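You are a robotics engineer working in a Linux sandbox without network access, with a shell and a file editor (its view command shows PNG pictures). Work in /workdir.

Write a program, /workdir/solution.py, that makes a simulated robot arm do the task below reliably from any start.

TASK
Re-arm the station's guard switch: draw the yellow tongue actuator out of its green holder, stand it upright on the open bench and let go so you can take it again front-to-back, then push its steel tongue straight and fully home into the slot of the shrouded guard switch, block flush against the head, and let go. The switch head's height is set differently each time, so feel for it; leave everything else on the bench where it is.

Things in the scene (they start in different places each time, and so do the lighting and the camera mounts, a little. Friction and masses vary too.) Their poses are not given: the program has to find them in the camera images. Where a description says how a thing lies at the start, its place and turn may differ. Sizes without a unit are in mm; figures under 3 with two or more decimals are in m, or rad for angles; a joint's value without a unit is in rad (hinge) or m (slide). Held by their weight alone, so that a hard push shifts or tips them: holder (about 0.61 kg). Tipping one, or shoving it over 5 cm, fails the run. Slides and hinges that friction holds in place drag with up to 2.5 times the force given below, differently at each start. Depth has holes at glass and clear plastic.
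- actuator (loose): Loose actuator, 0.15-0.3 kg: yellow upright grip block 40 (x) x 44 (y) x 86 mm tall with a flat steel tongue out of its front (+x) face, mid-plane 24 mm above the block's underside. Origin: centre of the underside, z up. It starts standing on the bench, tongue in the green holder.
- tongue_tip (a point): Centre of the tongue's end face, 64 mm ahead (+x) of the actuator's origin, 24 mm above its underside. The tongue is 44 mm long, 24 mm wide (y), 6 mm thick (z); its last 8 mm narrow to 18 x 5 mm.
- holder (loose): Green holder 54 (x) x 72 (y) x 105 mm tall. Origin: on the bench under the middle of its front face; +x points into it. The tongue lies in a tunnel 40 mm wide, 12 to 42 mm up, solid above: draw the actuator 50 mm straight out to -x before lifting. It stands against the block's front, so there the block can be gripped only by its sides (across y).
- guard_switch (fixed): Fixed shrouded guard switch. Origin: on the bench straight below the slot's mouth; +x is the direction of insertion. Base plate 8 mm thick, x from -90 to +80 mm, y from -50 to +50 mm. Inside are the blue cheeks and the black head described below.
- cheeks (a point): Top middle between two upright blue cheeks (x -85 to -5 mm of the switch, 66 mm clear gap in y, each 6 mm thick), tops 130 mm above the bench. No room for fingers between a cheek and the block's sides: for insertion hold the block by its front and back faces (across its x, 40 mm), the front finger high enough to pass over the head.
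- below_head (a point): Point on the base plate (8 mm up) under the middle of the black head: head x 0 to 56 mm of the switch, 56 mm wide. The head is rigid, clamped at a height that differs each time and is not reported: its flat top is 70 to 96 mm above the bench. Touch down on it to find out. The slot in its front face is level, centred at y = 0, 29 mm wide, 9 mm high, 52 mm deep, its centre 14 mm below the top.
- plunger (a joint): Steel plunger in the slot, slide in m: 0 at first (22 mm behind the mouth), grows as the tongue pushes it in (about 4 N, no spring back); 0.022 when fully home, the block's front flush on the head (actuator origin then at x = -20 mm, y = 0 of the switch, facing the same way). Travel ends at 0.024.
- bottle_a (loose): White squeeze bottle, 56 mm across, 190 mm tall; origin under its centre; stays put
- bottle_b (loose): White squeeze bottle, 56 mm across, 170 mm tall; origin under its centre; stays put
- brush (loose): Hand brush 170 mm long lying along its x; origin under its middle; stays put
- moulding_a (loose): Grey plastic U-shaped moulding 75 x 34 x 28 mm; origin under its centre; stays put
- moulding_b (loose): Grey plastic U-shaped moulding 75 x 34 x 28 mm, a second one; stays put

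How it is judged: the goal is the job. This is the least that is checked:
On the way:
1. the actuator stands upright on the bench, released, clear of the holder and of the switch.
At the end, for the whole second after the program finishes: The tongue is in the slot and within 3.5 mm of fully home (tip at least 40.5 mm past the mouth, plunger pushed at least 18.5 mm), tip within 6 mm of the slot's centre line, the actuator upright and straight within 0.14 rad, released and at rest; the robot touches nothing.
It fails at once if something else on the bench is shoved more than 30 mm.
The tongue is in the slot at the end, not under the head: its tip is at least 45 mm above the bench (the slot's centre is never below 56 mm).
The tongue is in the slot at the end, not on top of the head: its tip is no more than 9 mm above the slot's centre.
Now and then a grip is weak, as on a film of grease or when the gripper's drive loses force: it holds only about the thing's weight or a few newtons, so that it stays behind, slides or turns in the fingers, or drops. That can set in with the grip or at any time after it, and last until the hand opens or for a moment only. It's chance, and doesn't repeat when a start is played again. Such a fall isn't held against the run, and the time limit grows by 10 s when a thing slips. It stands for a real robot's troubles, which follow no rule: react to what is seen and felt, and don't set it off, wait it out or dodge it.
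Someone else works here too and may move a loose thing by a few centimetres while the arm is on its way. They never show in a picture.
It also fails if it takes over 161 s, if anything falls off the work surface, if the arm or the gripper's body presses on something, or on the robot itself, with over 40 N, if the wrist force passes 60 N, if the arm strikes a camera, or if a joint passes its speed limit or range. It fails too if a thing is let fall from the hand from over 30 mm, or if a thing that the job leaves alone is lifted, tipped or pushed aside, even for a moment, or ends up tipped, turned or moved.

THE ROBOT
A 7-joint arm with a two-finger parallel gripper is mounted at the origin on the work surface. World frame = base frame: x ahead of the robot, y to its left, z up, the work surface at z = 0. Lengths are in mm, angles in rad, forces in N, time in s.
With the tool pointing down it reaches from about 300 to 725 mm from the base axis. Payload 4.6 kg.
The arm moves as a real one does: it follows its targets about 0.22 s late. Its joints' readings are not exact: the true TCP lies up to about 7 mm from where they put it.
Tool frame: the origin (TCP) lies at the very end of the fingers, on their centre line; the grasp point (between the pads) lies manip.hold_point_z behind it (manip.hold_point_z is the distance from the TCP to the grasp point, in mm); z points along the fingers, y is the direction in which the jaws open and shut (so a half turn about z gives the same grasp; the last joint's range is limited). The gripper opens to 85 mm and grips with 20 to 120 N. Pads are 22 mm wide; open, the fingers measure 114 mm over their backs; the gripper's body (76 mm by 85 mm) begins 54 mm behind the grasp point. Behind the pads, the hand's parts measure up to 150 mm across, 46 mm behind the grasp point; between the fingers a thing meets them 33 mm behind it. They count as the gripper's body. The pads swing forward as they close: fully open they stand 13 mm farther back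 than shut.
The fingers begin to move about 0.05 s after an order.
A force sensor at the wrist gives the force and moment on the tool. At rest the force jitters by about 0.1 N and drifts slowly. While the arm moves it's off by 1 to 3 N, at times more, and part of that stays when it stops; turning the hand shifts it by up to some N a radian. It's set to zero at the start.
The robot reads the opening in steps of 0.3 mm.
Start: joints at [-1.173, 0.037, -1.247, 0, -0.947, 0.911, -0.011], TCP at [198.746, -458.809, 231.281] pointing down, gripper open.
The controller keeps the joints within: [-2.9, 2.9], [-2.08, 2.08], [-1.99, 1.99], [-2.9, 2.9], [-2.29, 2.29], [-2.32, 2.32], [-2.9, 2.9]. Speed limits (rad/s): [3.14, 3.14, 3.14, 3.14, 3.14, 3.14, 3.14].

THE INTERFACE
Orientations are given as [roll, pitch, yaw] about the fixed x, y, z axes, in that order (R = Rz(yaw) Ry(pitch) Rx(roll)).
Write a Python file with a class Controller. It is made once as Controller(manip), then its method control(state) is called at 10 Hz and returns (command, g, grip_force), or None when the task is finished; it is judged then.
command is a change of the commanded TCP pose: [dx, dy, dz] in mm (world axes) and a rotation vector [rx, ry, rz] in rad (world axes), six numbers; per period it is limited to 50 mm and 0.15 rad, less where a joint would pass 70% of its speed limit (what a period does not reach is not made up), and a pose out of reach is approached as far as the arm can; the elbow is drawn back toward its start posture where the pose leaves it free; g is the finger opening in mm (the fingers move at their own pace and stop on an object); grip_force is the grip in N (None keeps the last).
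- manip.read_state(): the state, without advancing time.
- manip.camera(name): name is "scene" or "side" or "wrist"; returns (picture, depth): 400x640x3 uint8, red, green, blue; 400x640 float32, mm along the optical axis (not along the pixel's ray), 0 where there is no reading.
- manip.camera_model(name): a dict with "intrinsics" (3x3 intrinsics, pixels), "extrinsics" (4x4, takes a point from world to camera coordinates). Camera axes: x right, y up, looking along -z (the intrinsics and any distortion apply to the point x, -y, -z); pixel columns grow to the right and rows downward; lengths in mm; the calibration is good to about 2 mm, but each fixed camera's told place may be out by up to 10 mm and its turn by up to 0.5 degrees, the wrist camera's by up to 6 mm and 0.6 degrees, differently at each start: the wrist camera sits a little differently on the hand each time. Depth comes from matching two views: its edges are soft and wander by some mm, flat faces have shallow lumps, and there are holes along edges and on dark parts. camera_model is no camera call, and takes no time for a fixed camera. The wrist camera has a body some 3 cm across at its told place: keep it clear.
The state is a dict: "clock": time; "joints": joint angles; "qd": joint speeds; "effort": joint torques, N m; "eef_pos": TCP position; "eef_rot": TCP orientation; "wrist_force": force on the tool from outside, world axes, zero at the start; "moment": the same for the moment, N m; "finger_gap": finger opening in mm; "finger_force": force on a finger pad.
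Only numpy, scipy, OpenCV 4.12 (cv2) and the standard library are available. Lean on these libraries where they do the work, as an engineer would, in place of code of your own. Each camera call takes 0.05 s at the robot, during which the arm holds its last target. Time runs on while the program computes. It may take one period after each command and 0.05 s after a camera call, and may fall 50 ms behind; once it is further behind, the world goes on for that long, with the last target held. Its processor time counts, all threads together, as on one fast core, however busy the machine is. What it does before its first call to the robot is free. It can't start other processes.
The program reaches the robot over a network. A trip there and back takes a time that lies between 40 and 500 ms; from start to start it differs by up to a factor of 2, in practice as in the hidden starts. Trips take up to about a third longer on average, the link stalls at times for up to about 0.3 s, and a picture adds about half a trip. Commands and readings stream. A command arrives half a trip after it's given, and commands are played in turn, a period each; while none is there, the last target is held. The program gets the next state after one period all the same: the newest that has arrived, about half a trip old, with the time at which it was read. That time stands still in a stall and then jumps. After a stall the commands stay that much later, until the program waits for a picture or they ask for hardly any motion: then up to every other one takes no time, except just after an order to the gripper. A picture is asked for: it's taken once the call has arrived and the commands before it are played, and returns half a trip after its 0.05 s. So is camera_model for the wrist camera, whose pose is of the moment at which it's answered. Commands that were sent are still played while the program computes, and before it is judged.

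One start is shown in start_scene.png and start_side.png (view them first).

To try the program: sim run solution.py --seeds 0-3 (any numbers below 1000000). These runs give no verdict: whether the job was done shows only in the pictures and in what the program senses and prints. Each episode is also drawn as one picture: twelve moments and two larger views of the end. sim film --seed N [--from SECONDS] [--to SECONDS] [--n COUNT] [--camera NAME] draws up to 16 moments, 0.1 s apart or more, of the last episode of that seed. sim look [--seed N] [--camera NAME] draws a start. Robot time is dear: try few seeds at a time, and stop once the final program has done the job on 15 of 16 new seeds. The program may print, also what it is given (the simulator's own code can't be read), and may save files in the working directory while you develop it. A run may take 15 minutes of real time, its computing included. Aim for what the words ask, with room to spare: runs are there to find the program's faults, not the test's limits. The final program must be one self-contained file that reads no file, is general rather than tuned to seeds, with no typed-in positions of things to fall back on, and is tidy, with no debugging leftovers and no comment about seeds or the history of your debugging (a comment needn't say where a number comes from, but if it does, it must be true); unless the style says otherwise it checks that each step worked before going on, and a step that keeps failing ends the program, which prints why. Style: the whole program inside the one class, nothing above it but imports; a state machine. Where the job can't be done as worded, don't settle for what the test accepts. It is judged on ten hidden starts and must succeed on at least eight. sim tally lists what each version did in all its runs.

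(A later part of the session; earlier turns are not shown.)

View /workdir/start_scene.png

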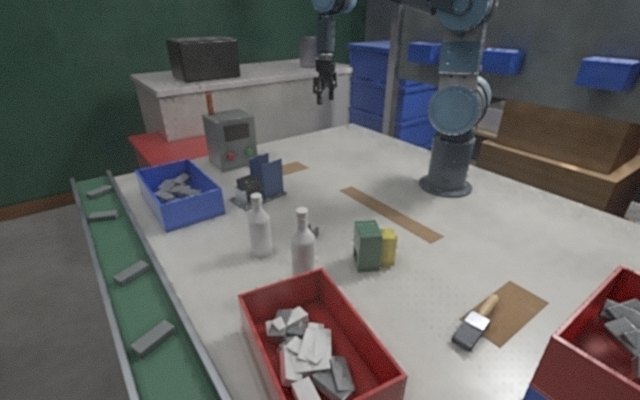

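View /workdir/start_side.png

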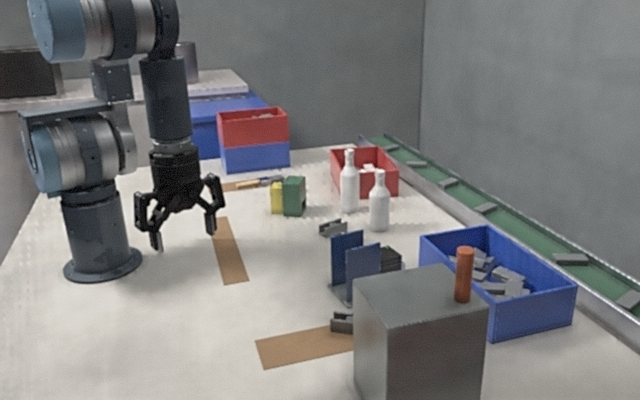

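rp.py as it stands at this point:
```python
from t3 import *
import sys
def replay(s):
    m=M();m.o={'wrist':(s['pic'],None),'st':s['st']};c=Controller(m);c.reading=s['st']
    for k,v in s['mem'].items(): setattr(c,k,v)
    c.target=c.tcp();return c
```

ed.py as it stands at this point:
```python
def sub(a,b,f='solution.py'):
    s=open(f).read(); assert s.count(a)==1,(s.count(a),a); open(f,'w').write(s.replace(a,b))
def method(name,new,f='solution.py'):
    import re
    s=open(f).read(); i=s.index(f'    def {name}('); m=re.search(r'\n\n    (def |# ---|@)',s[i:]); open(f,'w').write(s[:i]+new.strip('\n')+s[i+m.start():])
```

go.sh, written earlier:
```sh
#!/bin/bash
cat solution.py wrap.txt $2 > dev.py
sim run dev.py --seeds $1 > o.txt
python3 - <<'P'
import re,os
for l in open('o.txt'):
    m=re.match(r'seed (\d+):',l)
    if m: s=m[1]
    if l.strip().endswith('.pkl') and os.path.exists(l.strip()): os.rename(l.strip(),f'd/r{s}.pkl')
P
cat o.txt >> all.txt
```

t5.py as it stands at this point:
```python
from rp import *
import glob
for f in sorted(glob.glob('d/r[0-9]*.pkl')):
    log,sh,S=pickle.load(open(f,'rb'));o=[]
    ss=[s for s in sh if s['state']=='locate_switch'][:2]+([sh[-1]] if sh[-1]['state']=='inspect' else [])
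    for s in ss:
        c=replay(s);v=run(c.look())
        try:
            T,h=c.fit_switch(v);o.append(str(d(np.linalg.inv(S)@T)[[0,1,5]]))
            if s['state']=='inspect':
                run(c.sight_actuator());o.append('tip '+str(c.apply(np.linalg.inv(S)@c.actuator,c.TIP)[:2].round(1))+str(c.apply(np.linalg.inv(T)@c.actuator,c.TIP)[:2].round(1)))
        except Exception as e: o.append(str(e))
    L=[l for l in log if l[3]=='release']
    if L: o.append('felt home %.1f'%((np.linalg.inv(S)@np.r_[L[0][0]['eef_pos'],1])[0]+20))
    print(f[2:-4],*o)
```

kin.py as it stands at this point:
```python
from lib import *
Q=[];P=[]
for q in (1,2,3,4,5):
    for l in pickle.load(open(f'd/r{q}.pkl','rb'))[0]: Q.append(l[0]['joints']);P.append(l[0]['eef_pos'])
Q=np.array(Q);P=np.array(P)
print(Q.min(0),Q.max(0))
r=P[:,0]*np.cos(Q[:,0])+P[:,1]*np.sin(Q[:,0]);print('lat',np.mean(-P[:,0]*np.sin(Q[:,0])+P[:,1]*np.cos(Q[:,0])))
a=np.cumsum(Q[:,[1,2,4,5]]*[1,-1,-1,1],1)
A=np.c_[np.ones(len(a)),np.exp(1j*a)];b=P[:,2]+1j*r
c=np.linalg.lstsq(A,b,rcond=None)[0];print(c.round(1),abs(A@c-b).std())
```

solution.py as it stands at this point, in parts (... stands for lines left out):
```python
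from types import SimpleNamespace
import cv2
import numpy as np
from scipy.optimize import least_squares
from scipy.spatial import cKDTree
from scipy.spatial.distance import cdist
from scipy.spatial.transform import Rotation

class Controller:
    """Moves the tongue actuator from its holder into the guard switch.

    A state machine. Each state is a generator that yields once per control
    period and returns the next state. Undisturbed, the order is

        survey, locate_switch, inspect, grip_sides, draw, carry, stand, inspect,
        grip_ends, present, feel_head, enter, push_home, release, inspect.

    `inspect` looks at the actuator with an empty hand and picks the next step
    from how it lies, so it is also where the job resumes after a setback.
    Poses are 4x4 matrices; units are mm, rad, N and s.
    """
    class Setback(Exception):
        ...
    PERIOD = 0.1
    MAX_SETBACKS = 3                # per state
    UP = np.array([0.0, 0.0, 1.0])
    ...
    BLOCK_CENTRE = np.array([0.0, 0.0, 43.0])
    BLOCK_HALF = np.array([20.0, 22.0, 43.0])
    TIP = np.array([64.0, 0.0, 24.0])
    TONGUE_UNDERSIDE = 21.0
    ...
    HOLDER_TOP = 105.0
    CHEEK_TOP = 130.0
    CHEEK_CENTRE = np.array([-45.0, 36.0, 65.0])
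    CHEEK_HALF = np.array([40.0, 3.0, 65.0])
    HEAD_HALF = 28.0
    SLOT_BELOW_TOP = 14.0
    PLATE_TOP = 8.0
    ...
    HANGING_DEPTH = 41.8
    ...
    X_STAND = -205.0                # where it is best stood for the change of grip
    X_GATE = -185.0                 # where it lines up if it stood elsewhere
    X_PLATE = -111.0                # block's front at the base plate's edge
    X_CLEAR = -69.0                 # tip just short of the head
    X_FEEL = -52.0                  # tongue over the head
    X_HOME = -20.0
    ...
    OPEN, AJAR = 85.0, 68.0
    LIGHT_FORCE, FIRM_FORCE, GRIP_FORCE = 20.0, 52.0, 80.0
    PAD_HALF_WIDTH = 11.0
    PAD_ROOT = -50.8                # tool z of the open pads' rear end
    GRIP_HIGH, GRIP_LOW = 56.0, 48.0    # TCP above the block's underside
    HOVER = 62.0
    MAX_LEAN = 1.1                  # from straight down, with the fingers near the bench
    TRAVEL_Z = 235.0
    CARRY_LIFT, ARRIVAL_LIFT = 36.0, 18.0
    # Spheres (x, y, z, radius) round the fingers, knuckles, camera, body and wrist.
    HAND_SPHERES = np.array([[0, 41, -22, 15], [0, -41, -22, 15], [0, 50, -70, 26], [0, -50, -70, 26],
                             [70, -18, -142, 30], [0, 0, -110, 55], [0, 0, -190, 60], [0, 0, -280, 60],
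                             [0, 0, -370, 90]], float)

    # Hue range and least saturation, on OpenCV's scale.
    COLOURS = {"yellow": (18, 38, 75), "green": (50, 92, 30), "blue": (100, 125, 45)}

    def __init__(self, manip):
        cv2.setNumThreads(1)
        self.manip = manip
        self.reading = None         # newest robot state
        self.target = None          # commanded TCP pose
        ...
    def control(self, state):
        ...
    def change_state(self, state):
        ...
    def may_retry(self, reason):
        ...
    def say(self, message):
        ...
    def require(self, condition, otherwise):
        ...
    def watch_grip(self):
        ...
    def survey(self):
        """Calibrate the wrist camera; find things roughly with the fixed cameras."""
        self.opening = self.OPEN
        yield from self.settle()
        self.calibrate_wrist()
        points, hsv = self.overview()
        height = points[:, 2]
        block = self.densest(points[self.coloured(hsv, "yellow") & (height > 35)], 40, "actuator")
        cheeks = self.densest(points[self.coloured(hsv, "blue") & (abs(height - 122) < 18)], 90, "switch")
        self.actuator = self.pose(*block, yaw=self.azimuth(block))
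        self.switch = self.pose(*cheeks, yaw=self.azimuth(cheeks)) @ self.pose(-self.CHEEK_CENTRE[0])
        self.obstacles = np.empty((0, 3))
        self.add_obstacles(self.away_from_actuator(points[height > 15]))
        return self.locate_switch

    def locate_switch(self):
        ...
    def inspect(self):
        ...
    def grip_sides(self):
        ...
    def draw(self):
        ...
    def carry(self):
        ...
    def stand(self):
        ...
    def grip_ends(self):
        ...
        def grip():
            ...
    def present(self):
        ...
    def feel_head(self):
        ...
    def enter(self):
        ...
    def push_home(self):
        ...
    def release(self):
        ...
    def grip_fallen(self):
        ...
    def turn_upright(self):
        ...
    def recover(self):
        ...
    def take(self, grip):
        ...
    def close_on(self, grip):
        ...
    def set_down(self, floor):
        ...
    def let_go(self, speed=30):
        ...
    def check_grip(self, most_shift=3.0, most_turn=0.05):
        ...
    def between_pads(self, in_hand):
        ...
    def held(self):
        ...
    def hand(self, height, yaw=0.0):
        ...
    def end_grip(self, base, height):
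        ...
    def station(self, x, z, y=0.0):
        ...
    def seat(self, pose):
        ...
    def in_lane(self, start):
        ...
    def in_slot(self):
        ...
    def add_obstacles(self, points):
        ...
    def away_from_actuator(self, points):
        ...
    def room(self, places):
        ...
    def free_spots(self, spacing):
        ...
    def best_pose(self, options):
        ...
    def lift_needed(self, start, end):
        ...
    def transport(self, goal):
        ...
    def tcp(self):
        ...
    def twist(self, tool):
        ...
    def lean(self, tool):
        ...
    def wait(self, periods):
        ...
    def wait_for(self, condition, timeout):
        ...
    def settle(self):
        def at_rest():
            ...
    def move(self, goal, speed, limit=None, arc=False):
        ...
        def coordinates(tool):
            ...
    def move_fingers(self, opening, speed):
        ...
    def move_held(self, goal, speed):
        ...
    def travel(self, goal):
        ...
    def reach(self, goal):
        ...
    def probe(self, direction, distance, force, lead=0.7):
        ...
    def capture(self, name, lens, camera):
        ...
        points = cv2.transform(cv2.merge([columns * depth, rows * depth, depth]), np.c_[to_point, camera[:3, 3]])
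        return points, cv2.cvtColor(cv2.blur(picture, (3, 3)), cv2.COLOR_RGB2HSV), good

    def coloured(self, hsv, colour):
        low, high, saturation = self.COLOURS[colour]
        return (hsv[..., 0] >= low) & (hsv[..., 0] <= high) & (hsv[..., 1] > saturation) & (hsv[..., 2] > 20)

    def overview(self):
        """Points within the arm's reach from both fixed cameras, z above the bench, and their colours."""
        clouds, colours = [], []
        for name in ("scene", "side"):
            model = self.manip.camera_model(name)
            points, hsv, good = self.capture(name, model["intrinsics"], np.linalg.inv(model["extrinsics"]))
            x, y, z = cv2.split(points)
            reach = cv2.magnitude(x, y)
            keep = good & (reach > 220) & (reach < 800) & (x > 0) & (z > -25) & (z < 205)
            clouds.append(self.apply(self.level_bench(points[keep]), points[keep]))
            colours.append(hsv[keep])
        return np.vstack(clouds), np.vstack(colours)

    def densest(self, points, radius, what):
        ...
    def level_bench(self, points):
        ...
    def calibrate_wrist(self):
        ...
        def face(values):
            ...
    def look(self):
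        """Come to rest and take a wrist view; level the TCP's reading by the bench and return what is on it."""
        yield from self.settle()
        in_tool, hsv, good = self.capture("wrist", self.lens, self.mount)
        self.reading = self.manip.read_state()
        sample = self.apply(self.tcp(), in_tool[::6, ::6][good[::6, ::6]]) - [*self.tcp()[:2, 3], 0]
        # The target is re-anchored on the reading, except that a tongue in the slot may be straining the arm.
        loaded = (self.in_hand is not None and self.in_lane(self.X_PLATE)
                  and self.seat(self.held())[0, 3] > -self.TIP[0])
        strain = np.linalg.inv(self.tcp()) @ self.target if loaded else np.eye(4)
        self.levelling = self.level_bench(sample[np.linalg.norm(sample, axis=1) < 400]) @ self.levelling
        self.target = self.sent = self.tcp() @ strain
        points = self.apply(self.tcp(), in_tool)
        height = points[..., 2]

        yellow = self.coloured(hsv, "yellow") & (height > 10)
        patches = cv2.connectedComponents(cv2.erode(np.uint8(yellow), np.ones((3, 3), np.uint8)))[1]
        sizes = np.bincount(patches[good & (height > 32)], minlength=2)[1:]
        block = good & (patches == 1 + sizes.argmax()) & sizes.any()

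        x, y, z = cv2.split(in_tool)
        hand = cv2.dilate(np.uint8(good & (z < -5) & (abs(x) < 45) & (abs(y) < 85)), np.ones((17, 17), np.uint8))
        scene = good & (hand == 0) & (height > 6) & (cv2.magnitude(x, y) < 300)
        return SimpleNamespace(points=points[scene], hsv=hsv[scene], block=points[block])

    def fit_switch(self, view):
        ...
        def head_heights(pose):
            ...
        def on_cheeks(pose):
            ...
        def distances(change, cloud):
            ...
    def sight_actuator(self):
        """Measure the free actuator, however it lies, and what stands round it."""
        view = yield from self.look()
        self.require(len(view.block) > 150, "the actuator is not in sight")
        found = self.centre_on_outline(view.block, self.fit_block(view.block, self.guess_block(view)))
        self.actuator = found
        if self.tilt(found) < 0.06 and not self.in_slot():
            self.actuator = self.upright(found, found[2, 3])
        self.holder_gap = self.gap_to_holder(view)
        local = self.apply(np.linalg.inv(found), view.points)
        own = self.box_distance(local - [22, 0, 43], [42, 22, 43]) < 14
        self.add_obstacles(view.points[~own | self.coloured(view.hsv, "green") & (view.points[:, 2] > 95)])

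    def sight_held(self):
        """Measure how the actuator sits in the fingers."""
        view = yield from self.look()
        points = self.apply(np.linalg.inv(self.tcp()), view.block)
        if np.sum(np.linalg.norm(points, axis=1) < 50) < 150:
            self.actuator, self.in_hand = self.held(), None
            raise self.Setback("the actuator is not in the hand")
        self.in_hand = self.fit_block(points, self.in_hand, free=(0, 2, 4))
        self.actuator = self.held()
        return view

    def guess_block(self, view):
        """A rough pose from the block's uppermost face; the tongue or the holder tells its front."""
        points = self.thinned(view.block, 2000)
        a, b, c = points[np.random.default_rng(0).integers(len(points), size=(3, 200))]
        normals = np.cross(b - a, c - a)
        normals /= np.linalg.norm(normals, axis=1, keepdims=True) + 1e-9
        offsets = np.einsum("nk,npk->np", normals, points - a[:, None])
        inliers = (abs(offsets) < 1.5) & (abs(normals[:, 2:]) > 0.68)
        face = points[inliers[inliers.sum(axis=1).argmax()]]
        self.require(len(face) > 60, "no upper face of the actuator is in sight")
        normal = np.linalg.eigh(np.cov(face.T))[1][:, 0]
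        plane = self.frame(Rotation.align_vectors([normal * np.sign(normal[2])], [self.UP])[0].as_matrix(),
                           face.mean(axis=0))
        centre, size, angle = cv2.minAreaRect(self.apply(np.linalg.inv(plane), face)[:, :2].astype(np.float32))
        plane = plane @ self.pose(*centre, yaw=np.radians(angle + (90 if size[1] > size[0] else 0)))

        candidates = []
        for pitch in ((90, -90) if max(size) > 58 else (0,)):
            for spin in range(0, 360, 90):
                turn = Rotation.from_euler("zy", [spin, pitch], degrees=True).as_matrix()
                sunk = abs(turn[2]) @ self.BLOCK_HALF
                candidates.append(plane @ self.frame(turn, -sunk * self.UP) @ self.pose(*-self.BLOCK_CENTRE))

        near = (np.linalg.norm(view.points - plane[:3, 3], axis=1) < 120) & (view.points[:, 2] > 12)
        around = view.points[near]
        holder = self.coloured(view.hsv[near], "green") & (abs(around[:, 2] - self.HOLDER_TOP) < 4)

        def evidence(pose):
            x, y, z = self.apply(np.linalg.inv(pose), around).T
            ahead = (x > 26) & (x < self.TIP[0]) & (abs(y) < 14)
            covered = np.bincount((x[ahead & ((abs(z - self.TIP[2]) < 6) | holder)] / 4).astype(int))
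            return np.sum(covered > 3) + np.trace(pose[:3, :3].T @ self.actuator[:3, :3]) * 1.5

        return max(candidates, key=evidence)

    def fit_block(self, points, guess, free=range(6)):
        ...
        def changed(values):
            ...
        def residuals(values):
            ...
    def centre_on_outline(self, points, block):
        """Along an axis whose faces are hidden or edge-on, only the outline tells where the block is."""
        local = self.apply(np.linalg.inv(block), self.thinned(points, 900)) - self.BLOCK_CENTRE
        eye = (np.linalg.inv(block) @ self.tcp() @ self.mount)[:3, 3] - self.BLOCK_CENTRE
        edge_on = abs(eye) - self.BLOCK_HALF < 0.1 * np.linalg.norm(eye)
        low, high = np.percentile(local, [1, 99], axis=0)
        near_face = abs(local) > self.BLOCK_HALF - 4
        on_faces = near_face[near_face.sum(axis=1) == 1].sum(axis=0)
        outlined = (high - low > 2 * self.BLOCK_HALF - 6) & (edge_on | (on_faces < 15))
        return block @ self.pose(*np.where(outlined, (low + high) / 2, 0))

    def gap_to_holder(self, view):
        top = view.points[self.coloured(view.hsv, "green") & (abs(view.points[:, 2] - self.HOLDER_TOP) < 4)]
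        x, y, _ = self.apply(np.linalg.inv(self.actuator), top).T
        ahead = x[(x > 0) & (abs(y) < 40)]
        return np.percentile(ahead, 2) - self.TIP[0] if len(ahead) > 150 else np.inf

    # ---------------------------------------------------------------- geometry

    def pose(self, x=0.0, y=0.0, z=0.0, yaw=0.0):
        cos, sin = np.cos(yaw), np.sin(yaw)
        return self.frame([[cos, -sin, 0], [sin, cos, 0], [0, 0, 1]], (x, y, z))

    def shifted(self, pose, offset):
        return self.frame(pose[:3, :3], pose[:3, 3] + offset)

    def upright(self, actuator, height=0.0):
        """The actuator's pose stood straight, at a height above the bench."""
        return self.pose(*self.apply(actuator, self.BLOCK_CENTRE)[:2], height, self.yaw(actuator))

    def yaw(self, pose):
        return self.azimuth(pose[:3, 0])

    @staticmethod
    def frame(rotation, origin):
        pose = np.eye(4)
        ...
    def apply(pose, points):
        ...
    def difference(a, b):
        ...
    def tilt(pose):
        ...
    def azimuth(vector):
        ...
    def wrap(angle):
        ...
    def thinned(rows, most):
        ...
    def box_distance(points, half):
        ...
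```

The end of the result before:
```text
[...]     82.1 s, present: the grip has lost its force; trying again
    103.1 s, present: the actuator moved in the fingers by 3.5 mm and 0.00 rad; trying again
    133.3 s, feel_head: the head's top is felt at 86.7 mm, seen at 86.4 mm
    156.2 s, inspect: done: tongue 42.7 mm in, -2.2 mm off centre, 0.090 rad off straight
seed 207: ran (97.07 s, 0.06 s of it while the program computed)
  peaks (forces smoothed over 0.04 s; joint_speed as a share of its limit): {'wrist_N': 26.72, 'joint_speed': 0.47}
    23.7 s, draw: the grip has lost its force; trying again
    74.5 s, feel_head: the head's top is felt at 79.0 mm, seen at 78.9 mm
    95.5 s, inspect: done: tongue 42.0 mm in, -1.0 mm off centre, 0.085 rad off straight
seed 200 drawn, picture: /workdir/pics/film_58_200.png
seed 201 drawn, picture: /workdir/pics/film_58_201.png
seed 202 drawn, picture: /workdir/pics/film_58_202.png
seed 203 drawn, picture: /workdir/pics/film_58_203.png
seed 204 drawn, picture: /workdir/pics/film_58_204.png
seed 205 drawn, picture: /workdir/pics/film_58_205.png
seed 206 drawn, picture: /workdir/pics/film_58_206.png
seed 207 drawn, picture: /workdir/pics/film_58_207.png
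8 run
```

```bash
cd /workdir; ./go.sh 205; grep -e done -e again o.txt; cat > t6.py <<'E'
from rp import *
import glob
ims=[]
for f in sorted(glob.glob('d/r[0-9]*.pkl')):
    log,sh,S=pickle.load(open(f,'rb'));s=sh[-1]
    if s['state']!='inspect': continue
    c=replay(s);v=run(c.look());run(c.sight_actuator());L=c.apply(np.linalg.inv(c.actuator),v.block)
    print(f,len(L),c.apply(c.seat(c.actuator),c.TIP).round(1),np.percentile(L[:,0],[1,99]).round(1),np.percentile(L[:,1],[1,99]).round(1))
    if f[3:-4] in('205','103','105'):
        im=s['pic'][0];m=c.coloured(cv2.cvtColor(cv2.blur(im,(3,3)),cv2.COLOR_RGB2HSV),'yellow');ims.append(np.vstack([im[80:300,:,::-1],(im*m[...,None])[80:300,:,::-1]]))
cv2.imwrite('m1.png',np.hstack(ims))
E
python3 t6.py
```

View /workdir/m1.png

```text
    77.3 s, inspect: done: tongue 42.3 mm in, -0.1 mm off centre, 0.090 rad off straight
d/r1.pkl 3711 [42.  -1.1 69.7] [-18.   17.9] [-18.4  22.3]
d/r10.pkl 3488 [42.3 -1.1 82.8] [-18.   17.8] [-20.  20.]
d/r103.pkl 3932 [42.5 -0.9 60.1] [-18.   18.2] [-18.4  22.4]
d/r105.pkl 4046 [42.  -2.9 71.2] [-18.3  17.8] [-20.7  21.1]
d/r11.pkl 4289 [41.9  0.4 78.2] [-18.  18.] [-22.4  18.6]
d/r12.pkl 4300 [42.4 -0.5 69.5] [-17.9  17.9] [-31.6  23.7]
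d/r13.pkl 4288 [42.5  0.3 68.7] [-18.1  18.2] [-19.2  22.4]
d/r2.pkl 3932 [42.4  0.3 74.3] [-18.1  18. ] [-22.4  18.2]
d/r20.pkl 3979 [42.3  0.1 79.4] [-17.8  17.9] [-20.7  20.6]
d/r205.pkl 4298 [42.4 -0.1 82.8] [-18.1  18.1] [-22.5  32.1]
d/r21.pkl 4200 [42.1 -1.8 76.4] [-18.2  18.3] [-21.1  21.3]
d/r22.pkl 4384 [42.3  0.4 78.5] [-18.2  18.1] [-18.6  22.4]
d/r23.pkl 4824 [41.7 -2.1 68.4] [-18.3  18.2] [-22.4  18.7]
d/r24.pkl 4252 [42.  -0.  73.6] [-18.1  18.2] [-19.4  22.3]
d/r25.pkl 4545 [41.7  0.9 71.8] [-18.2  18.4] [-22.4  19.3]
d/r26.pkl 3920 [42.   2.3 64.4] [-17.7  18. ] [-20.4  20.3]
d/r3.pkl 4224 [41.9 -1.5 83.2] [-18.2  18.3] [-21.   21.1]
d/r4.pkl 3884 [42.6  0.  68.1] [-18.3  18.3] [-22.4  18.6]
d/r5.pkl 4476 [42.1 -0.8 80.2] [-18.2  18.1] [-19.3  22.4]
d/r6.pkl 4390 [42.7  0.5 78.3] [-18.2  17.9] [-22.3  19.3]
d/r7.pkl 4093 [42.1 -0.3 72.4] [-18.2  17.8] [-19.2  22.4]
d/r8.pkl 4422 [42.4 -0.8 69.4] [-17.9  18.4] [-22.4  18.8]
d/r9.pkl 3576 [42.  -1.1 78.9] [-17.9  18.7] [-22.3  14.4]
```

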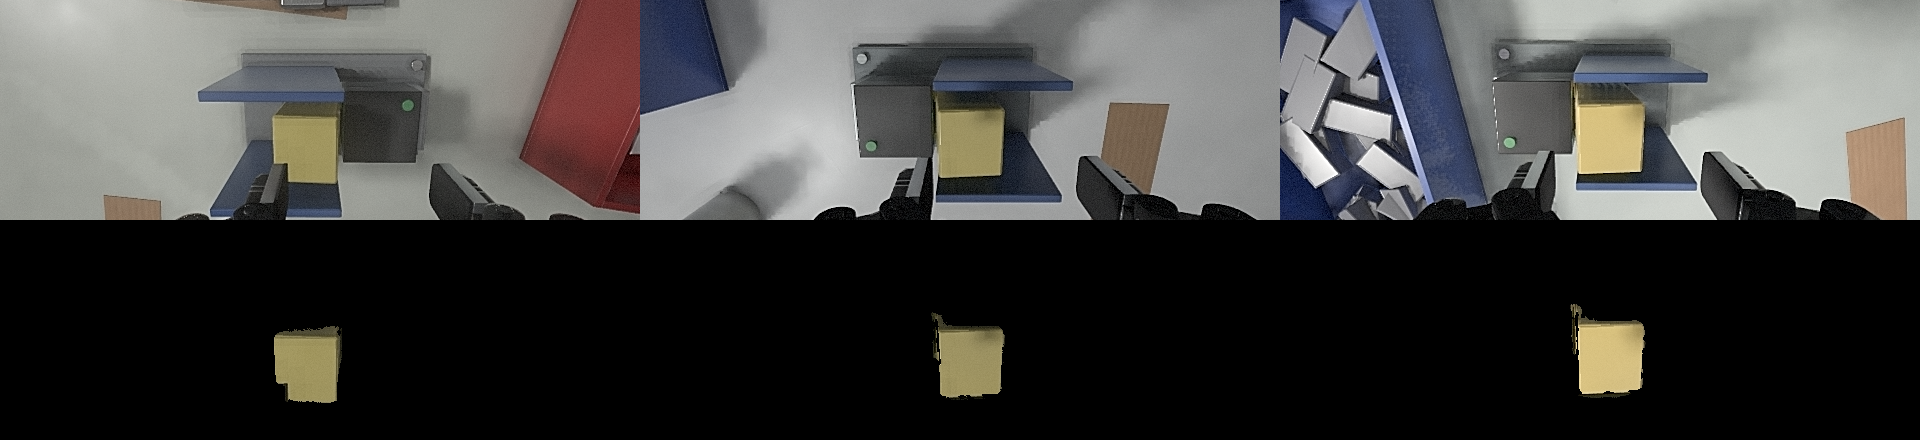

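```bash
cd /workdir; python3 - <<'E'
from ed import *
sub('''        low, high = np.percentile(local, [1, 99], axis=0)
        near_face = abs(local) > self.BLOCK_HALF - 4
''','''        near_face = abs(local) > self.BLOCK_HALF - 4
        facing = local[near_face[:, near_face.sum(axis=0).argmax()]]
        low, high = np.percentile(facing, [1, 99], axis=0)
''')
sub("only the outline tells where the block is.","go by the outline of the best seen face.")
E
python3 t6.py | cut -c1-42 | paste - - ; cat > t7.py <<'E'
from rp import *
import glob
w=[]
for f in sorted(glob.glob('d/r[0-9]*.pkl')):
    log,sh,S=pickle.load(open(f,'rb'))
    for s,n in zip(sh,sh[1:]):
        if s['state']=='inspect':
            c=replay(s);run(c.sight_actuator());w.append(c.difference(c.actuator,n['mem']['actuator']))
print(len(w),np.percentile(w,[50,95,100],axis=0))
E
python3 t7.py; md5sum solution.py; sim run solution.py --seeds 300-307 | grep -v -e printed -e drawn
```

```text
d/r1.pkl 3711 [42.  -1.1 69.7] [-18.   17.	d/r10.pkl 3488 [42.3 -1.1 82.8] [-18.   17
d/r103.pkl 3932 [42.5 -0.9 60.1] [-18.   1	d/r105.pkl 4046 [41.7 -3.  71.2] [-18.   1
d/r11.pkl 4289 [41.8  0.4 78.1] [-18.  18.	d/r12.pkl 4300 [42.4 -0.5 69.4] [-17.8  18
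d/r13.pkl 4288 [42.5  0.3 68.7] [-18.1  18	d/r2.pkl 3932 [42.4  0.3 74.3] [-18.1  18.
d/r20.pkl 3979 [42.2  0.1 79.4] [-17.7  18	d/r205.pkl 4298 [42.4 -0.1 82.8] [-18.1  1
d/r21.pkl 4200 [42.  -1.8 76.4] [-18.1  18	d/r22.pkl 4384 [42.3  0.4 78.5] [-18.2  18
d/r23.pkl 4824 [41.6 -2.1 68.4] [-18.2  18	d/r24.pkl 4252 [42.  -0.  73.6] [-18.1  18
d/r25.pkl 4545 [41.6  0.9 71.8] [-18.   18	d/r26.pkl 3920 [41.9  2.3 64.4] [-17.7  18
d/r3.pkl 4224 [41.9 -1.6 83.2] [-18.2  18.	d/r4.pkl 3884 [42.6  0.  68.1] [-18.3  18.
d/r5.pkl 4476 [42.1 -0.8 80.2] [-18.2  18.	d/r6.pkl 4390 [42.7  0.5 78.3] [-18.2  18.
d/r7.pkl 4093 [42.1 -0.3 72.4] [-18.1  17.	d/r8.pkl 4422 [42.6 -0.8 69.4] [-18.1  18.
d/r9.pkl 3576 [42.  -1.1 78.9] [-17.9  18.	
55 [[0.064 0.   ]
 [0.159 0.   ]
 [2.447 0.   ]]
9dea9ca7745ad92cb21328ff13c3ffcb  solution.py
seed 300: ran (88.36 s)
  peaks (forces smoothed over 0.04 s; joint_speed as a share of its limit): {'wrist_N': 32.0, 'joint_speed': 0.51}
    65.4 s, feel_head: the head's top is felt at 80.3 mm, seen at 80.6 mm
    86.8 s, inspect: done: tongue 42.8 mm in, -0.2 mm off centre, 0.084 rad off straight
seed 301: ran (81.82 s)
  peaks (forces smoothed over 0.04 s; joint_speed as a share of its limit): {'wrist_N': 0.78, 'joint_speed': 0.41}
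    32.8 s, grip_sides: the actuator is somewhere else at every look; trying again
    49.7 s, grip_sides: the actuator is somewhere else at every look; trying again
    57.5 s, grip_sides: the actuator is not in sight; trying again
    63.5 s, inspect: the actuator is not in sight; trying again
    69.1 s, inspect: the actuator is not in sight; trying again
    74.6 s, inspect: the actuator is not in sight; trying again
    80.3 s, inspect: the actuator is not in sight; this step keeps failing, so I stop
seed 302: ran (86.35 s)
  peaks (forces smoothed over 0.04 s; joint_speed as a share of its limit): {'wrist_N': 0.76, 'joint_speed': 0.5}
    30.6 s, grip_sides: the actuator is somewhere else at every look; trying again
    48.7 s, grip_sides: the actuator is somewhere else at every look; trying again
    66.8 s, grip_sides: the actuator is somewhere else at every look; trying again
    84.8 s, grip_sides: the actuator is somewhere else at every look; this step keeps failing, so I stop
seed 303: ran (87.97 s, 0.05 s of it while the program computed)
  peaks (forces smoothed over 0.04 s; joint_speed as a share of its limit): {'wrist_N': 30.72, 'joint_speed': 0.46}
    64.9 s, feel_head: the head's top is felt at 84.0 mm, seen at 83.9 mm
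    86.4 s, inspect: done: tongue 42.2 mm in, -0.3 mm off centre, 0.086 rad off straight
seed 304: ran (80.34 s)
  peaks (forces smoothed over 0.04 s; joint_speed as a share of its limit): {'wrist_N': 28.13, 'joint_speed': 0.47}
    58.9 s, feel_head: the head's top is felt at 80.1 mm, seen at 80.1 mm
    78.9 s, inspect: done: tongue 42.3 mm in, 0.4 mm off centre, 0.088 rad off straight
seed 305: ran (92.12 s)
  peaks (forces smoothed over 0.04 s; joint_speed as a share of its limit): {'wrist_N': 26.65, 'joint_speed': 0.4}
    68.3 s, feel_head: the head's top is felt at 73.8 mm, seen at 73.6 mm
    90.6 s, inspect: done: tongue 42.5 mm in, 2.1 mm off centre, 0.087 rad off straight
seed 306: ran (95.97 s)
  peaks (forces smoothed over 0.04 s; joint_speed as a share of its limit): {'wrist_N': 24.59, 'joint_speed': 0.4}
    72.7 s, feel_head: the head's top is felt at 74.6 mm, seen at 74.5 mm
    94.4 s, inspect: done: tongue 42.0 mm in, 0.6 mm off centre, 0.082 rad off straight
seed 307: ran (81.43 s)
  peaks (forces smoothed over 0.04 s; joint_speed as a share of its limit): {'wrist_N': 23.78, 'joint_speed': 0.47}
    59.4 s, feel_head: the head's top is felt at 95.1 mm, seen at 94.6 mm
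    79.9 s, inspect: done: tongue 42.5 mm in, -0.2 mm off centre, 0.089 rad off straight
8 run
```

```bash
cd /workdir; ./go.sh 301-302; grep -e "end inspect" -e again -e "^seed" o.txt | head -30; cat > t8.py <<'E'
from rp import *
rows=[]
for q in (301,302):
    log,sh,S=pickle.load(open(f'd/r{q}.pkl','rb'));ims=[]
    for s in [s for s in sh if s['state'] in('inspect','grip_sides')][:5]:
        c=replay(s);v=run(c.look())
        try: run(c.sight_actuator())
        except Exception as e: print(e)
        im=s['pic'][0];hsv=cv2.cvtColor(cv2.blur(im,(3,3)),cv2.COLOR_RGB2HSV);m=c.coloured(hsv,'yellow')
        k=(abs(v.points[:,2]-86)<2)&(np.linalg.norm(v.points[:,:2]-c.actuator[:2,3],axis=1)<45)
        print(q,len(v.block),d(c.actuator),round(c.holder_gap,1),np.percentile(v.hsv[k],[5,50,95],axis=0).T.tolist())
        ims.append(np.vstack([im[20:300,130:510,::-1],(im*m[...,None])[20:300,130:510,::-1]]))
    rows.append(np.hstack(ims))
cv2.imwrite('m1.png',np.vstack(rows))
E
python3 t8.py
```

View /workdir/m1.png

```text
seed 301: ran (81.88 s, 0.07 s of it while the program computed)
    # 18.3 end inspect F4 (array([ 547.2, -331.9,    0.3,    0. ,    0. ,   23.7]), np.float64(-37.8))
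    32.8 s, grip_sides: the actuator is somewhere else at every look; trying again
    # 37.2 end inspect F1 (array([ 549.8, -336.7,    0.1,    0. ,    0. ,   22.7]), np.float64(-38.8))
    49.7 s, grip_sides: the actuator is somewhere else at every look; trying again
    # 54.4 end inspect F2 (array([ 554.7, -338.5,    0.2,    0. ,    0. ,   27. ]), np.float64(-42.2))
    57.5 s, grip_sides: the actuator is not in sight; trying again
    63.5 s, inspect: the actuator is not in sight; trying again
    # 63.5 end inspect F2 (array([ 544.2, -335. ,    0.2,    0. ,    0. ,   27. ]), np.float64(-42.2))
    69.1 s, inspect: the actuator is not in sight; trying again
    # 69.1 end inspect F2 (array([ 543.9, -335.3,    0.2,    0. ,    0. ,   27. ]), np.float64(-42.2))
    74.6 s, inspect: the actuator is not in sight; trying again
    # 74.6 end inspect F2 (array([ 542.7, -334.5,    0.2,    0. ,    0. ,   27. ]), np.float64(-42.2))
    # 80.3 end inspect F2 (array([ 541.6, -334.8,    0.2,    0. ,    0. ,   27. ]), np.float64(-42.2))
seed 302: ran (86.42 s, 0.07 s of it while the program computed)
    # 16.4 end inspect F2 (array([ 452.4, -193.4,   -0.2,    0. ,    0. ,   29.9]), np.float64(-39.1))
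    30.6 s, grip_sides: the actuator is somewhere else at every look; trying again
    # 34.9 end inspect F2 (array([ 451.8, -192.5,   -0.2,    0. ,    0. ,   29.2]), np.float64(-38.6))
    48.7 s, grip_sides: the actuator is somewhere else at every look; trying again
    # 53.0 end inspect F2 (array([ 452.6, -192.2,   -0.2,    0. ,    0. ,   27.4]), np.float64(-39.6))
    66.8 s, grip_sides: the actuator is somewhere else at every look; trying again
    # 71.0 end inspect F2 (array([ 452.3, -192.2,   -0.1,    0. ,    0. ,   28.7]), np.float64(-39.3))
seed 301 drawn, picture: /workdir/pics/film_69_301.png
seed 302 drawn, picture: /workdir/pics/film_69_302.png
301 631 [ 547.1 -331.9    0.3    0.     0.    23.7] -37.7 [[24.0, 24.0, 26.0], [62.0, 76.0, 87.0], [119.0, 141.0, 148.0]]
301 512 [ 553.2 -324.9    0.3    0.     0.    -9.3] -60.0 [[24.0, 25.0, 26.0], [59.0, 73.0, 82.0], [105.0, 115.0, 123.0]]
301 2314 [ 546.5 -332.5    0.2    0.     0.    27.2] -37.7 [[24.0, 25.0, 26.0], [65.0, 85.0, 93.0], [106.0, 129.0, 148.0]]
301 231 [ 551.8 -323.7    0.3    0.     0.   -12.1] -60.4 [[24.0, 25.0, 26.0], [56.0, 70.0, 79.0], [104.0, 116.0, 123.0]]
301 2644 [ 547.  -332.3    0.3    0.     0.    26.8] -38.2 [[24.0, 25.0, 26.0], [70.0, 87.0, 95.0], [113.0, 133.0, 152.0]]
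302 1278 [ 452.4 -193.5   -0.3    0.     0.    29.9] -39.1 [[21.0, 22.0, 22.0], [80.0, 93.0, 98.0], [110.0, 135.0, 142.0]]
302 659 [ 462.2 -206.8   -0.2    0.     0.    59.7] -45.9 [[20.0, 21.0, 22.0], [35.0, 64.0, 84.0], [134.0, 160.0, 199.0]]
302 2716 [ 452.3 -193.4   -0.2    0.     0.    29.7] -38.4 [[21.0, 21.0, 22.0], [65.0, 88.0, 100.0], [74.0, 149.0, 169.0]]
302 620 [ 461.7 -206.9   -0.2    0.     0.    55.9] -44.1 [[20.0, 21.0, 22.0], [35.0, 63.0, 84.0], [135.0, 160.0, 198.0]]
302 2344 [ 452.  -193.4   -0.2    0.     0.    29.6] -38.0 [[20.0, 21.0, 22.0], [59.0, 84.0, 98.0], [80.0, 153.0, 173.0]]
```

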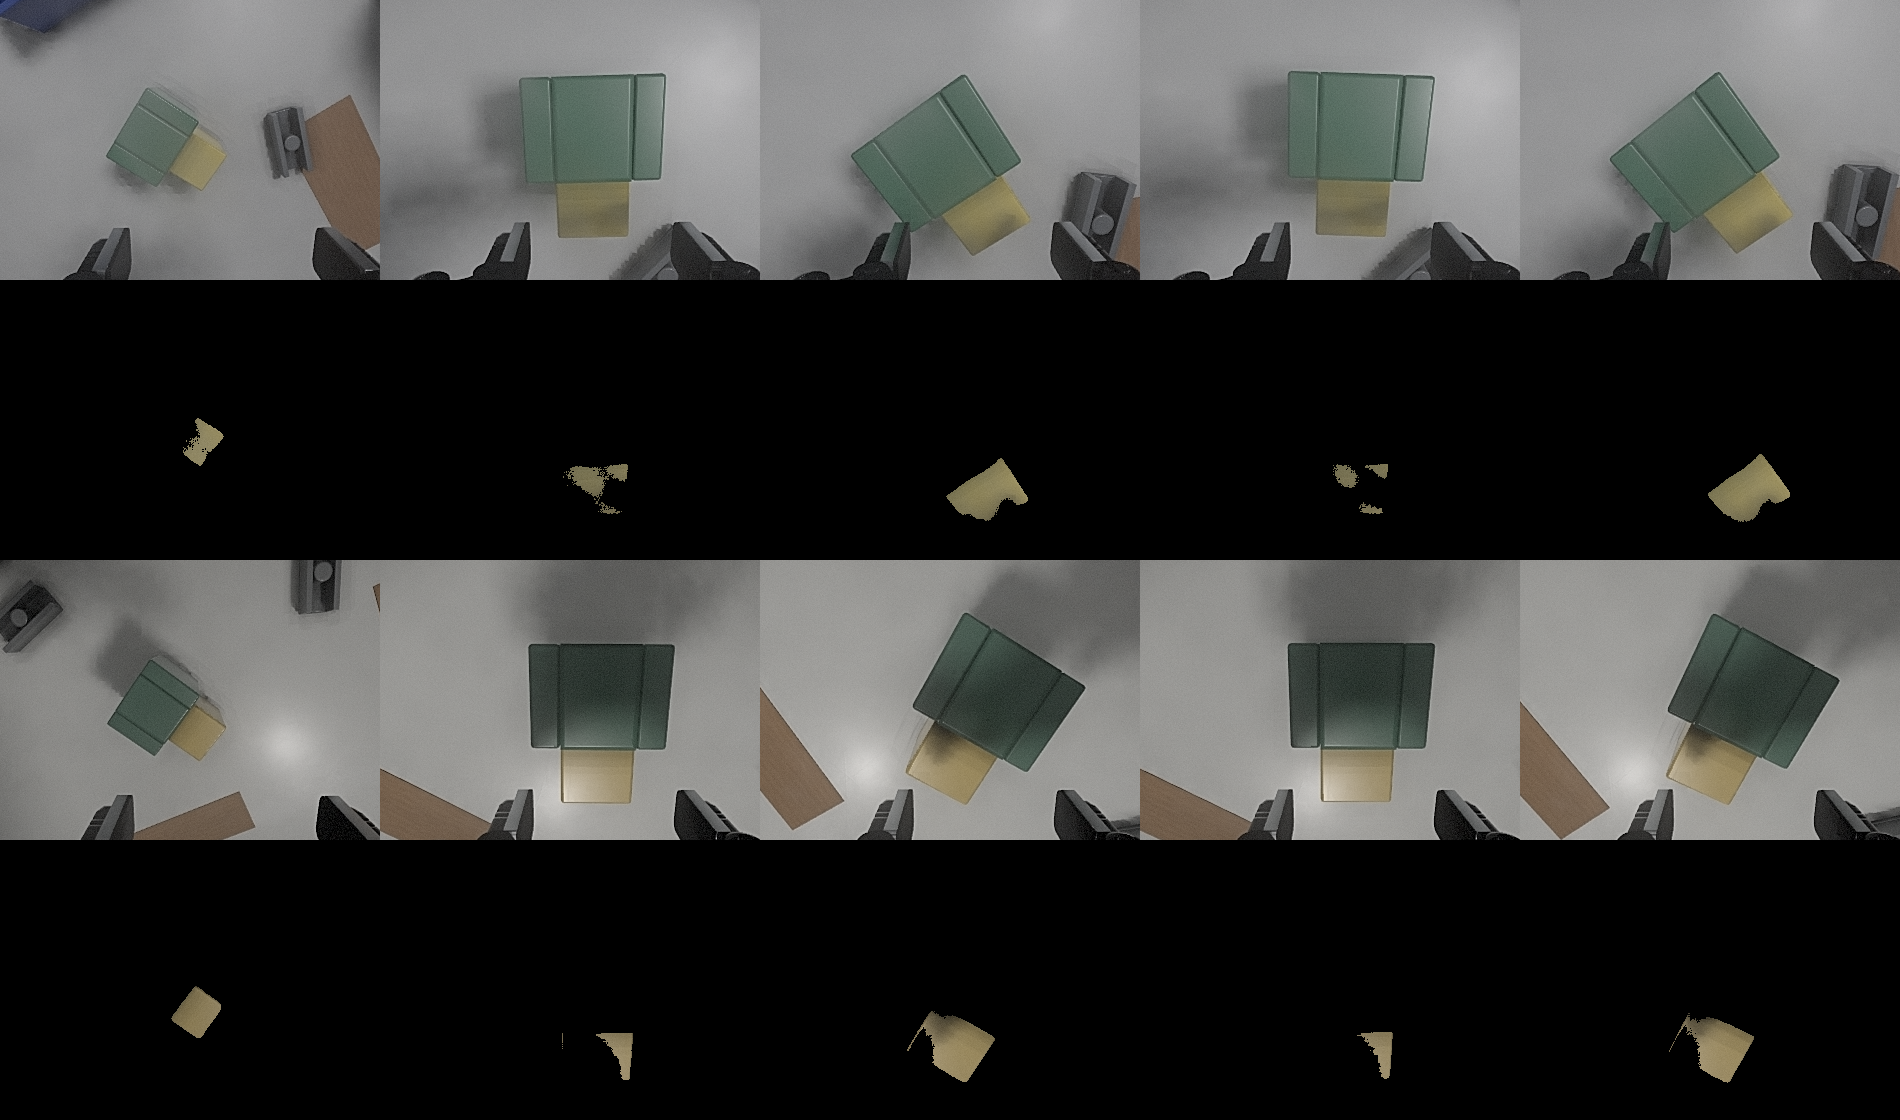

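```bash
cd /workdir; cp solution.py prev.py; python3 - <<'E'
from ed import *
sub('''{"yellow": (18, 38, 75), "green": (50, 92, 30), "blue": (100, 125, 45)}''','''{"yellow": (16, 38, 55), "pale yellow": (14, 40, 32), "blue": (100, 125, 45)}''')
sub('''        yellow = self.coloured(hsv, "yellow") & (height > 10)
        patches = cv2.connectedComponents(cv2.erode(np.uint8(yellow), np.ones((3, 3), np.uint8)))[1]
        sizes = np.bincount(patches[good & (height > 32)], minlength=2)[1:]
        block = good & (patches == 1 + sizes.argmax()) & sizes.any()
''','''        pale = cv2.erode(np.uint8(self.coloured(hsv, "pale yellow") & (height > 10)), np.ones((3, 3), np.uint8))
        on_block = good & self.patch(pale, good & self.coloured(hsv, "yellow") & (height > 32))
''')
sub("SimpleNamespace(points=points[scene], hsv=hsv[scene], block=points[block])","""SimpleNamespace(points=points[scene], hsv=hsv[scene], block=points[on_block],
                               image=points, on_block=on_block)""")
sub('''    def overview(self''','''    def patch(self, mask, seeds):
        """The connected piece of an image mask that holds most of the seeds."""
        pieces = cv2.connectedComponents(mask)[1]
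        votes = np.bincount(pieces[seeds], minlength=2)[1:]
        return (pieces == 1 + votes.argmax()) & votes.any()

    def overview(self''')
sub('''        found = self.centre_on_outline(view.block, self.fit_block(view.block, self.guess_block(view)))
''','''        found = self.place_block(view, self.upper_face(view))
        local = self.apply(np.linalg.inv(found), view.block) - self.BLOCK_CENTRE
        self.require(np.median(abs(self.box_distance(local, self.BLOCK_HALF))) < 2,
                     "what is seen does not fit the actuator")
''')
sub('''view.points[~own | self.coloured(view.hsv, "green") & (view.points[:, 2] > 95)]''','''view.points[~own | self.on_holder(view.points)]''')
sub("self.fit_block(points, self.in_hand, free=(0, 2, 4))","self.fit_in_hand(points)")
s=open('solution.py').read()
i=s.index("    def guess_block(");j=s.index("    # ---------------------------------------------------------------- geometry")
s=s[:i]+'''    def upper_face(self, view):
        """Points of the block's uppermost face. Colour finds its plane; depth, which glare spares, its extent."""
        points = self.thinned(view.block, 2000)
        a, b, c = points[np.random.default_rng(0).integers(len(points), size=(3, 200))]
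        normals = np.cross(b - a, c - a)
        normals /= np.linalg.norm(normals, axis=1, keepdims=True) + 1e-9
        offsets = np.einsum("nk,npk->np", normals, points - a[:, None])
        inliers = (abs(offsets) < 1.2) & (abs(normals[:, 2:]) > 0.68)
        face = points[inliers[inliers.sum(axis=1).argmax()]]
        for _ in range(2):
            self.require(len(face) > 60, "no upper face of the actuator is in sight")
            in_plane = abs(self.apply(np.linalg.inv(self.plane_of(face)), view.image)[..., 2]) < 1.5
            face = view.image[in_plane & self.patch(cv2.medianBlur(np.uint8(in_plane), 5), view.on_block)]
        self.require(len(face) > 300, "too little of the actuator is in sight")
        return face

    def place_block(self, view, face):
        """The actuator's pose from the outline of a face; the tongue or the holder tells its front."""
        plane = self.plane_of(face)
        flat = self.apply(np.linalg.inv(plane), self.thinned(face, 3000))

        def bounds(yaw):
            return np.percentile(self.apply(self.pose(yaw=-yaw), flat)[:, :2], [1, 99], axis=0)

        rough = cv2.minAreaRect(flat[:, :2].astype(np.float32))[2]
        yaw = min(np.radians(rough + np.arange(-5, 5.1, 0.5)), key=lambda yaw: np.ptp(bounds(yaw), axis=0).prod())
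        centre, size = bounds(yaw).mean(axis=0), np.ptp(bounds(yaw), axis=0)
        self.require(30 < size.min() < 50 and size.max() < 92, "the face in sight is not the size of the block's")
        plane = plane @ self.pose(*centre, yaw=yaw + size.argmax() * np.pi / 2)

        candidates = []
        for pitch in ((90, -90) if size.max() > 58 else (0,)):
            for spin in range(0, 360, 90):
                turn = Rotation.from_euler("zy", [spin, pitch], degrees=True).as_matrix()
                sunk = abs(turn[2]) @ self.BLOCK_HALF
                candidates.append(plane @ self.frame(turn, -sunk * self.UP) @ self.pose(*-self.BLOCK_CENTRE))

        around = view.points[(np.linalg.norm(view.points - plane[:3, 3], axis=1) < 120) & (view.points[:, 2] > 12)]
        holder = self.on_holder(around)

        def evidence(pose):
            x, y, z = self.apply(np.linalg.inv(pose), around).T
            ahead = (x > 26) & (x < self.TIP[0]) & (abs(y) < 14)
            covered = np.bincount((x[ahead & ((abs(z - self.TIP[2]) < 6) | holder)] / 4).astype(int))
            as_before = np.trace(pose[:3, :3].T @ self.actuator[:3, :3])
            return np.sum(covered > 3) + 1.5 * as_before + 10 * (np.sum(ahead & holder) > 300)

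        return max(candidates, key=evidence)

    def fit_in_hand(self, points):
        """Fit the block to points in the tool frame. Between the pads it can only slide and swivel."""
        points, centre = self.thinned(points, 900), self.apply(self.in_hand, self.BLOCK_CENTRE)

        def changed(change):
            turn = Rotation.from_euler("y", change[2] / 40).as_matrix()
            return self.frame(turn, centre + [change[0], 0, change[1]]) @ self.pose(*-centre) @ self.in_hand

        def residuals(change):
            local = self.apply(np.linalg.inv(changed(change)), points) - self.BLOCK_CENTRE
            return np.r_[self.box_distance(local, self.BLOCK_HALF), 0.3 * change]

        rough = least_squares(residuals, np.zeros(3), loss="soft_l1", f_scale=0.5, max_nfev=40)
        fit = least_squares(residuals, rough.x, loss="cauchy", f_scale=0.5, max_nfev=15)
        self.require(np.median(abs(fit.fun)) < 1.2, "what is seen does not fit the actuator")
        return changed(fit.x)

    def on_holder(self, points):
        """Which points are at the height of the holder's top and no part of the switch."""
        x, y, z = self.apply(np.linalg.inv(self.switch), points).T
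        return (abs(z - self.HOLDER_TOP) < 3) & ((abs(x) > 95) | (abs(y) > 50))

    def gap_to_holder(self, view):
        x, y, _ = self.apply(np.linalg.inv(self.actuator), view.points[self.on_holder(view.points)]).T
        ahead = x[(x > 0) & (abs(y) < 30)]
        return np.percentile(ahead, 2) - self.TIP[0] if len(ahead) > 150 else np.inf

'''+s[j:]
open('solution.py','w').write(s)
sub('''    def yaw(self''','''    def plane_of(self, points):
        """A frame amid flat-lying points, z along their upward normal."""
        normal = np.linalg.eigh(np.cov(points.T))[1][:, 0]
        turn = Rotation.align_vectors([np.copysign(1, normal[2]) * normal], [self.UP])[0]
        return self.frame(turn.as_matrix(), points.mean(axis=0))

    def yaw(self''')
E
cat > t9.py <<'E'
from rp import *
import glob,prev,rp
prev.Controller.settle=lambda s: iter(())
New=rp.Controller
free=[];held=[];tips=[];sat=[];cpu=[]
for f in sorted(glob.glob('d/r[0-9]*.pkl')):
    log,sh,S=pickle.load(open(f,'rb'))
    sat.append(np.median(cv2.cvtColor(cv2.blur(sh[0]['pic'][0],(3,3)),cv2.COLOR_RGB2HSV)[:200,400:,1]))
    for s in sh:
        if s['name']!='wrist' or s['state'] in('survey','locate_switch'): continue
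        h=s['mem']['in_hand'] is not None
        if not h and s['state'] not in('inspect','grip_sides','grip_ends'): continue
        cs=[]
        for K in (prev.Controller,New):
            rp.Controller=K;c=replay(s);t=time.process_time()
            try:
                v=run(c.sight_held() if h else c.sight_actuator());cs.append(c)
                if s['state']=='draw': c.holder_gap=c.gap_to_holder(v)
            except c.Setback as e: print(f,s['st']['clock'],K is New,e)
        cpu.append(time.process_time()-t)
        if len(cs)<2: continue
        a,b=cs;df=a.difference(a.actuator,b.actuator);(held if h else free).append(df)
        if df[0]>(.8 if h else 3) or df[1]>.05 or abs(min(a.holder_gap,40)-min(b.holder_gap,40))>3: print(f,s['st']['clock'],s['state'],d(np.linalg.inv(a.actuator)@b.actuator),round(a.holder_gap,1),round(b.holder_gap,1), d(b.actuator)[[0,1,5]])
        if s is sh[-1] and b.in_slot(): tips.append([*b.apply(b.seat(b.actuator),b.TIP)[:2],b.difference(S,b.actuator)[1]])
print(len(free),np.percentile(free,[50,80],axis=0).T,len(held),np.percentile(held,[50,95,100],axis=0).T);print(np.array(tips).T);print('bench sat',sat,'cpu',np.percentile(cpu,[50,100]))
for f in sorted(glob.glob('d/s[0-9].pkl')):
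    m=M();m.o=pickle.load(open(f,'rb'));c=New(m);c.reading=m.o['st'];run(c.survey());print(c.actuator[:2,3].round(),end='')
E
python3 t9.py | sed 's/np.float64//g'
```

```text
d/r11.pkl 19.7833 grip_sides [-0.1 -0.2 -0.1  0.   0.   3.1] -38.8 -38.8 [593.7 226.3 -13.5]
d/r12.pkl 86.8667 inspect [-1.   4.3 -0.   0.2  0.1 -1. ] inf inf [422.9 382.9 -15.1]
d/r13.pkl 83.5333 inspect [-1.3  2.9 -0.1 -0.1  0.1 -1.3] inf inf [496.5 276.3 -20.4]
d/r24.pkl 18.9583 inspect [-0.4  0.7 -0.   0.   0.   4.4] -40.5 -40.5 [ 422.1 -181.9   19.7]
d/r301.pkl 22.7667 grip_sides [-6.1 -6.8 -0.1  0.   0.  36. ] -60.0 -38.5 [ 546.1 -330.7   26.8]
d/r301.pkl 29.4083 grip_sides [-3.9 -8.1 -0.1  0.   0.  35.7] -60.4 -38.8 [ 546.3 -330.8   23.6]
d/r301.pkl 37.2333 inspect [-0.3  7.4  0.   0.   0.   3.2] -38.8 -39.4 [ 546.7 -330.1   25.9]
d/r301.pkl 41.3083 grip_sides [-8.  -3.2 -0.1  0.   0.  34.7] -60.1 -38.4 [ 546.1 -330.7   26. ]
d/r301.pkl 47.8583 grip_sides [-7.4 -1.7 -0.1  0.   0.   2.5] -45.8 -38.6 [ 546.1 -330.7   27.2]
d/r301.pkl 49.7333 grip_sides [ 7.3  8.7 -0.   0.   0.  -0.9] -30.6 -37.9 [ 545.5 -330.7   23.8]
d/r301.pkl 54.375 inspect [-3.6 11.6  0.   0.   0.  -2.3] -42.1 -39.2 [ 546.1 -329.8   24.7]
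d/r301.pkl 57.5417 False the actuator is not in sight
d/r301.pkl 63.5083 False the actuator is not in sight
d/r301.pkl 69.075 False the actuator is not in sight
d/r301.pkl 74.6417 False the actuator is not in sight
d/r301.pkl 80.3167 False the actuator is not in sight
d/r302.pkl 20.9167 grip_sides [  5.4  15.9   0.    0.    0.  -29.9] -45.9 -38.4 [ 451.1 -194.1   29.8]
d/r302.pkl 27.4 grip_sides [  5.2  15.8   0.    0.    0.  -27.7] -44.1 -38.7 [ 451.5 -193.7   28.2]
d/r302.pkl 38.975 grip_sides [  5.4  15.8   0.    0.    0.  -26.6] -44.2 -38.5 [ 451.2 -193.7   30.4]
d/r302.pkl 45.4667 grip_sides [  5.4  16.8  -0.    0.    0.  -26.3] -42.5 -38.3 [ 451.1 -193.8   28. ]
d/r302.pkl 48.7083 grip_sides [-0.6  3.6 -0.   0.   0.   1.3] -37.9 -38.9 [ 451.6 -193.5   30.4]
d/r302.pkl 53.0 inspect [-0.8  0.2 -0.   0.   0.   3.2] -39.6 -40.3 [ 451.8 -192.4   30.6]
d/r302.pkl 57.0417 grip_sides [  5.4  18.1   0.    0.    0.  -25. ] -42.8 -38.2 [ 450.8 -193.6   29.2]
d/r302.pkl 60.3833 grip_sides [-0.2  4.  -0.1  0.   0.   1.4] -37.7 -39.2 [ 451.7 -193.1   30.8]
d/r302.pkl 63.525 grip_sides [  3.8  19.9  -0.    0.    0.  -30.1] -47.5 -38.4 [ 451.  -193.8   29.9]
d/r302.pkl 75.2 grip_sides [  5.1  16.3   0.    0.    0.  -24.4] -43.2 -38.2 [ 451.  -193.9   31. ]
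d/r302.pkl 81.5833 grip_sides [  4.8  15.9  -0.    0.    0.  -26.3] -44.3 -38.4 [ 451.2 -193.9   29.9]
160 [[0.819 1.477]
 [0.016 0.029]] 127 [[0.104 0.397 0.723]
 [0.001 0.005 0.01 ]]
[[41.549 42.002 42.322 41.666 42.397 41.331 41.198 42.972 41.484 42.823 42.552 41.76  41.982 41.226 41.843 41.085 42.522 42.78  41.254 43.165 41.64  42.795 41.777]
 [ 0.76  -0.067  0.794 -1.252 -1.165  2.456  1.666 -0.189  0.74   0.966 -0.561  1.647 -1.869  0.237 -1.504  3.16  -1.416 -1.864  1.795 -1.861  1.075  0.032 -0.43 ]
 [ 0.089  0.087  0.086  0.088  0.085  0.085  0.086  0.087  0.088  0.092  0.084  0.086  0.088  0.092  0.088  0.089  0.087  0.087  0.088  0.087  0.086  0.088  0.086]]
bench sat [(2.0), (7.0), (12.0), (2.0), (6.0), (2.0), (6.0), (6.0), (2.0), (3.0), (8.0), (9.0), (7.0), (7.0), (4.0), (4.0), (8.0), (6.0), (2.0), (6.0), (7.0), (6.0), (12.0), (8.0), (8.0), (5.0)] cpu [0.046 0.077]
[606. 306.][ 576. -225.][533. 194.][ 469. -341.][532. 316.][ 568. -355.][505.  93.][ 453. -172.]
```

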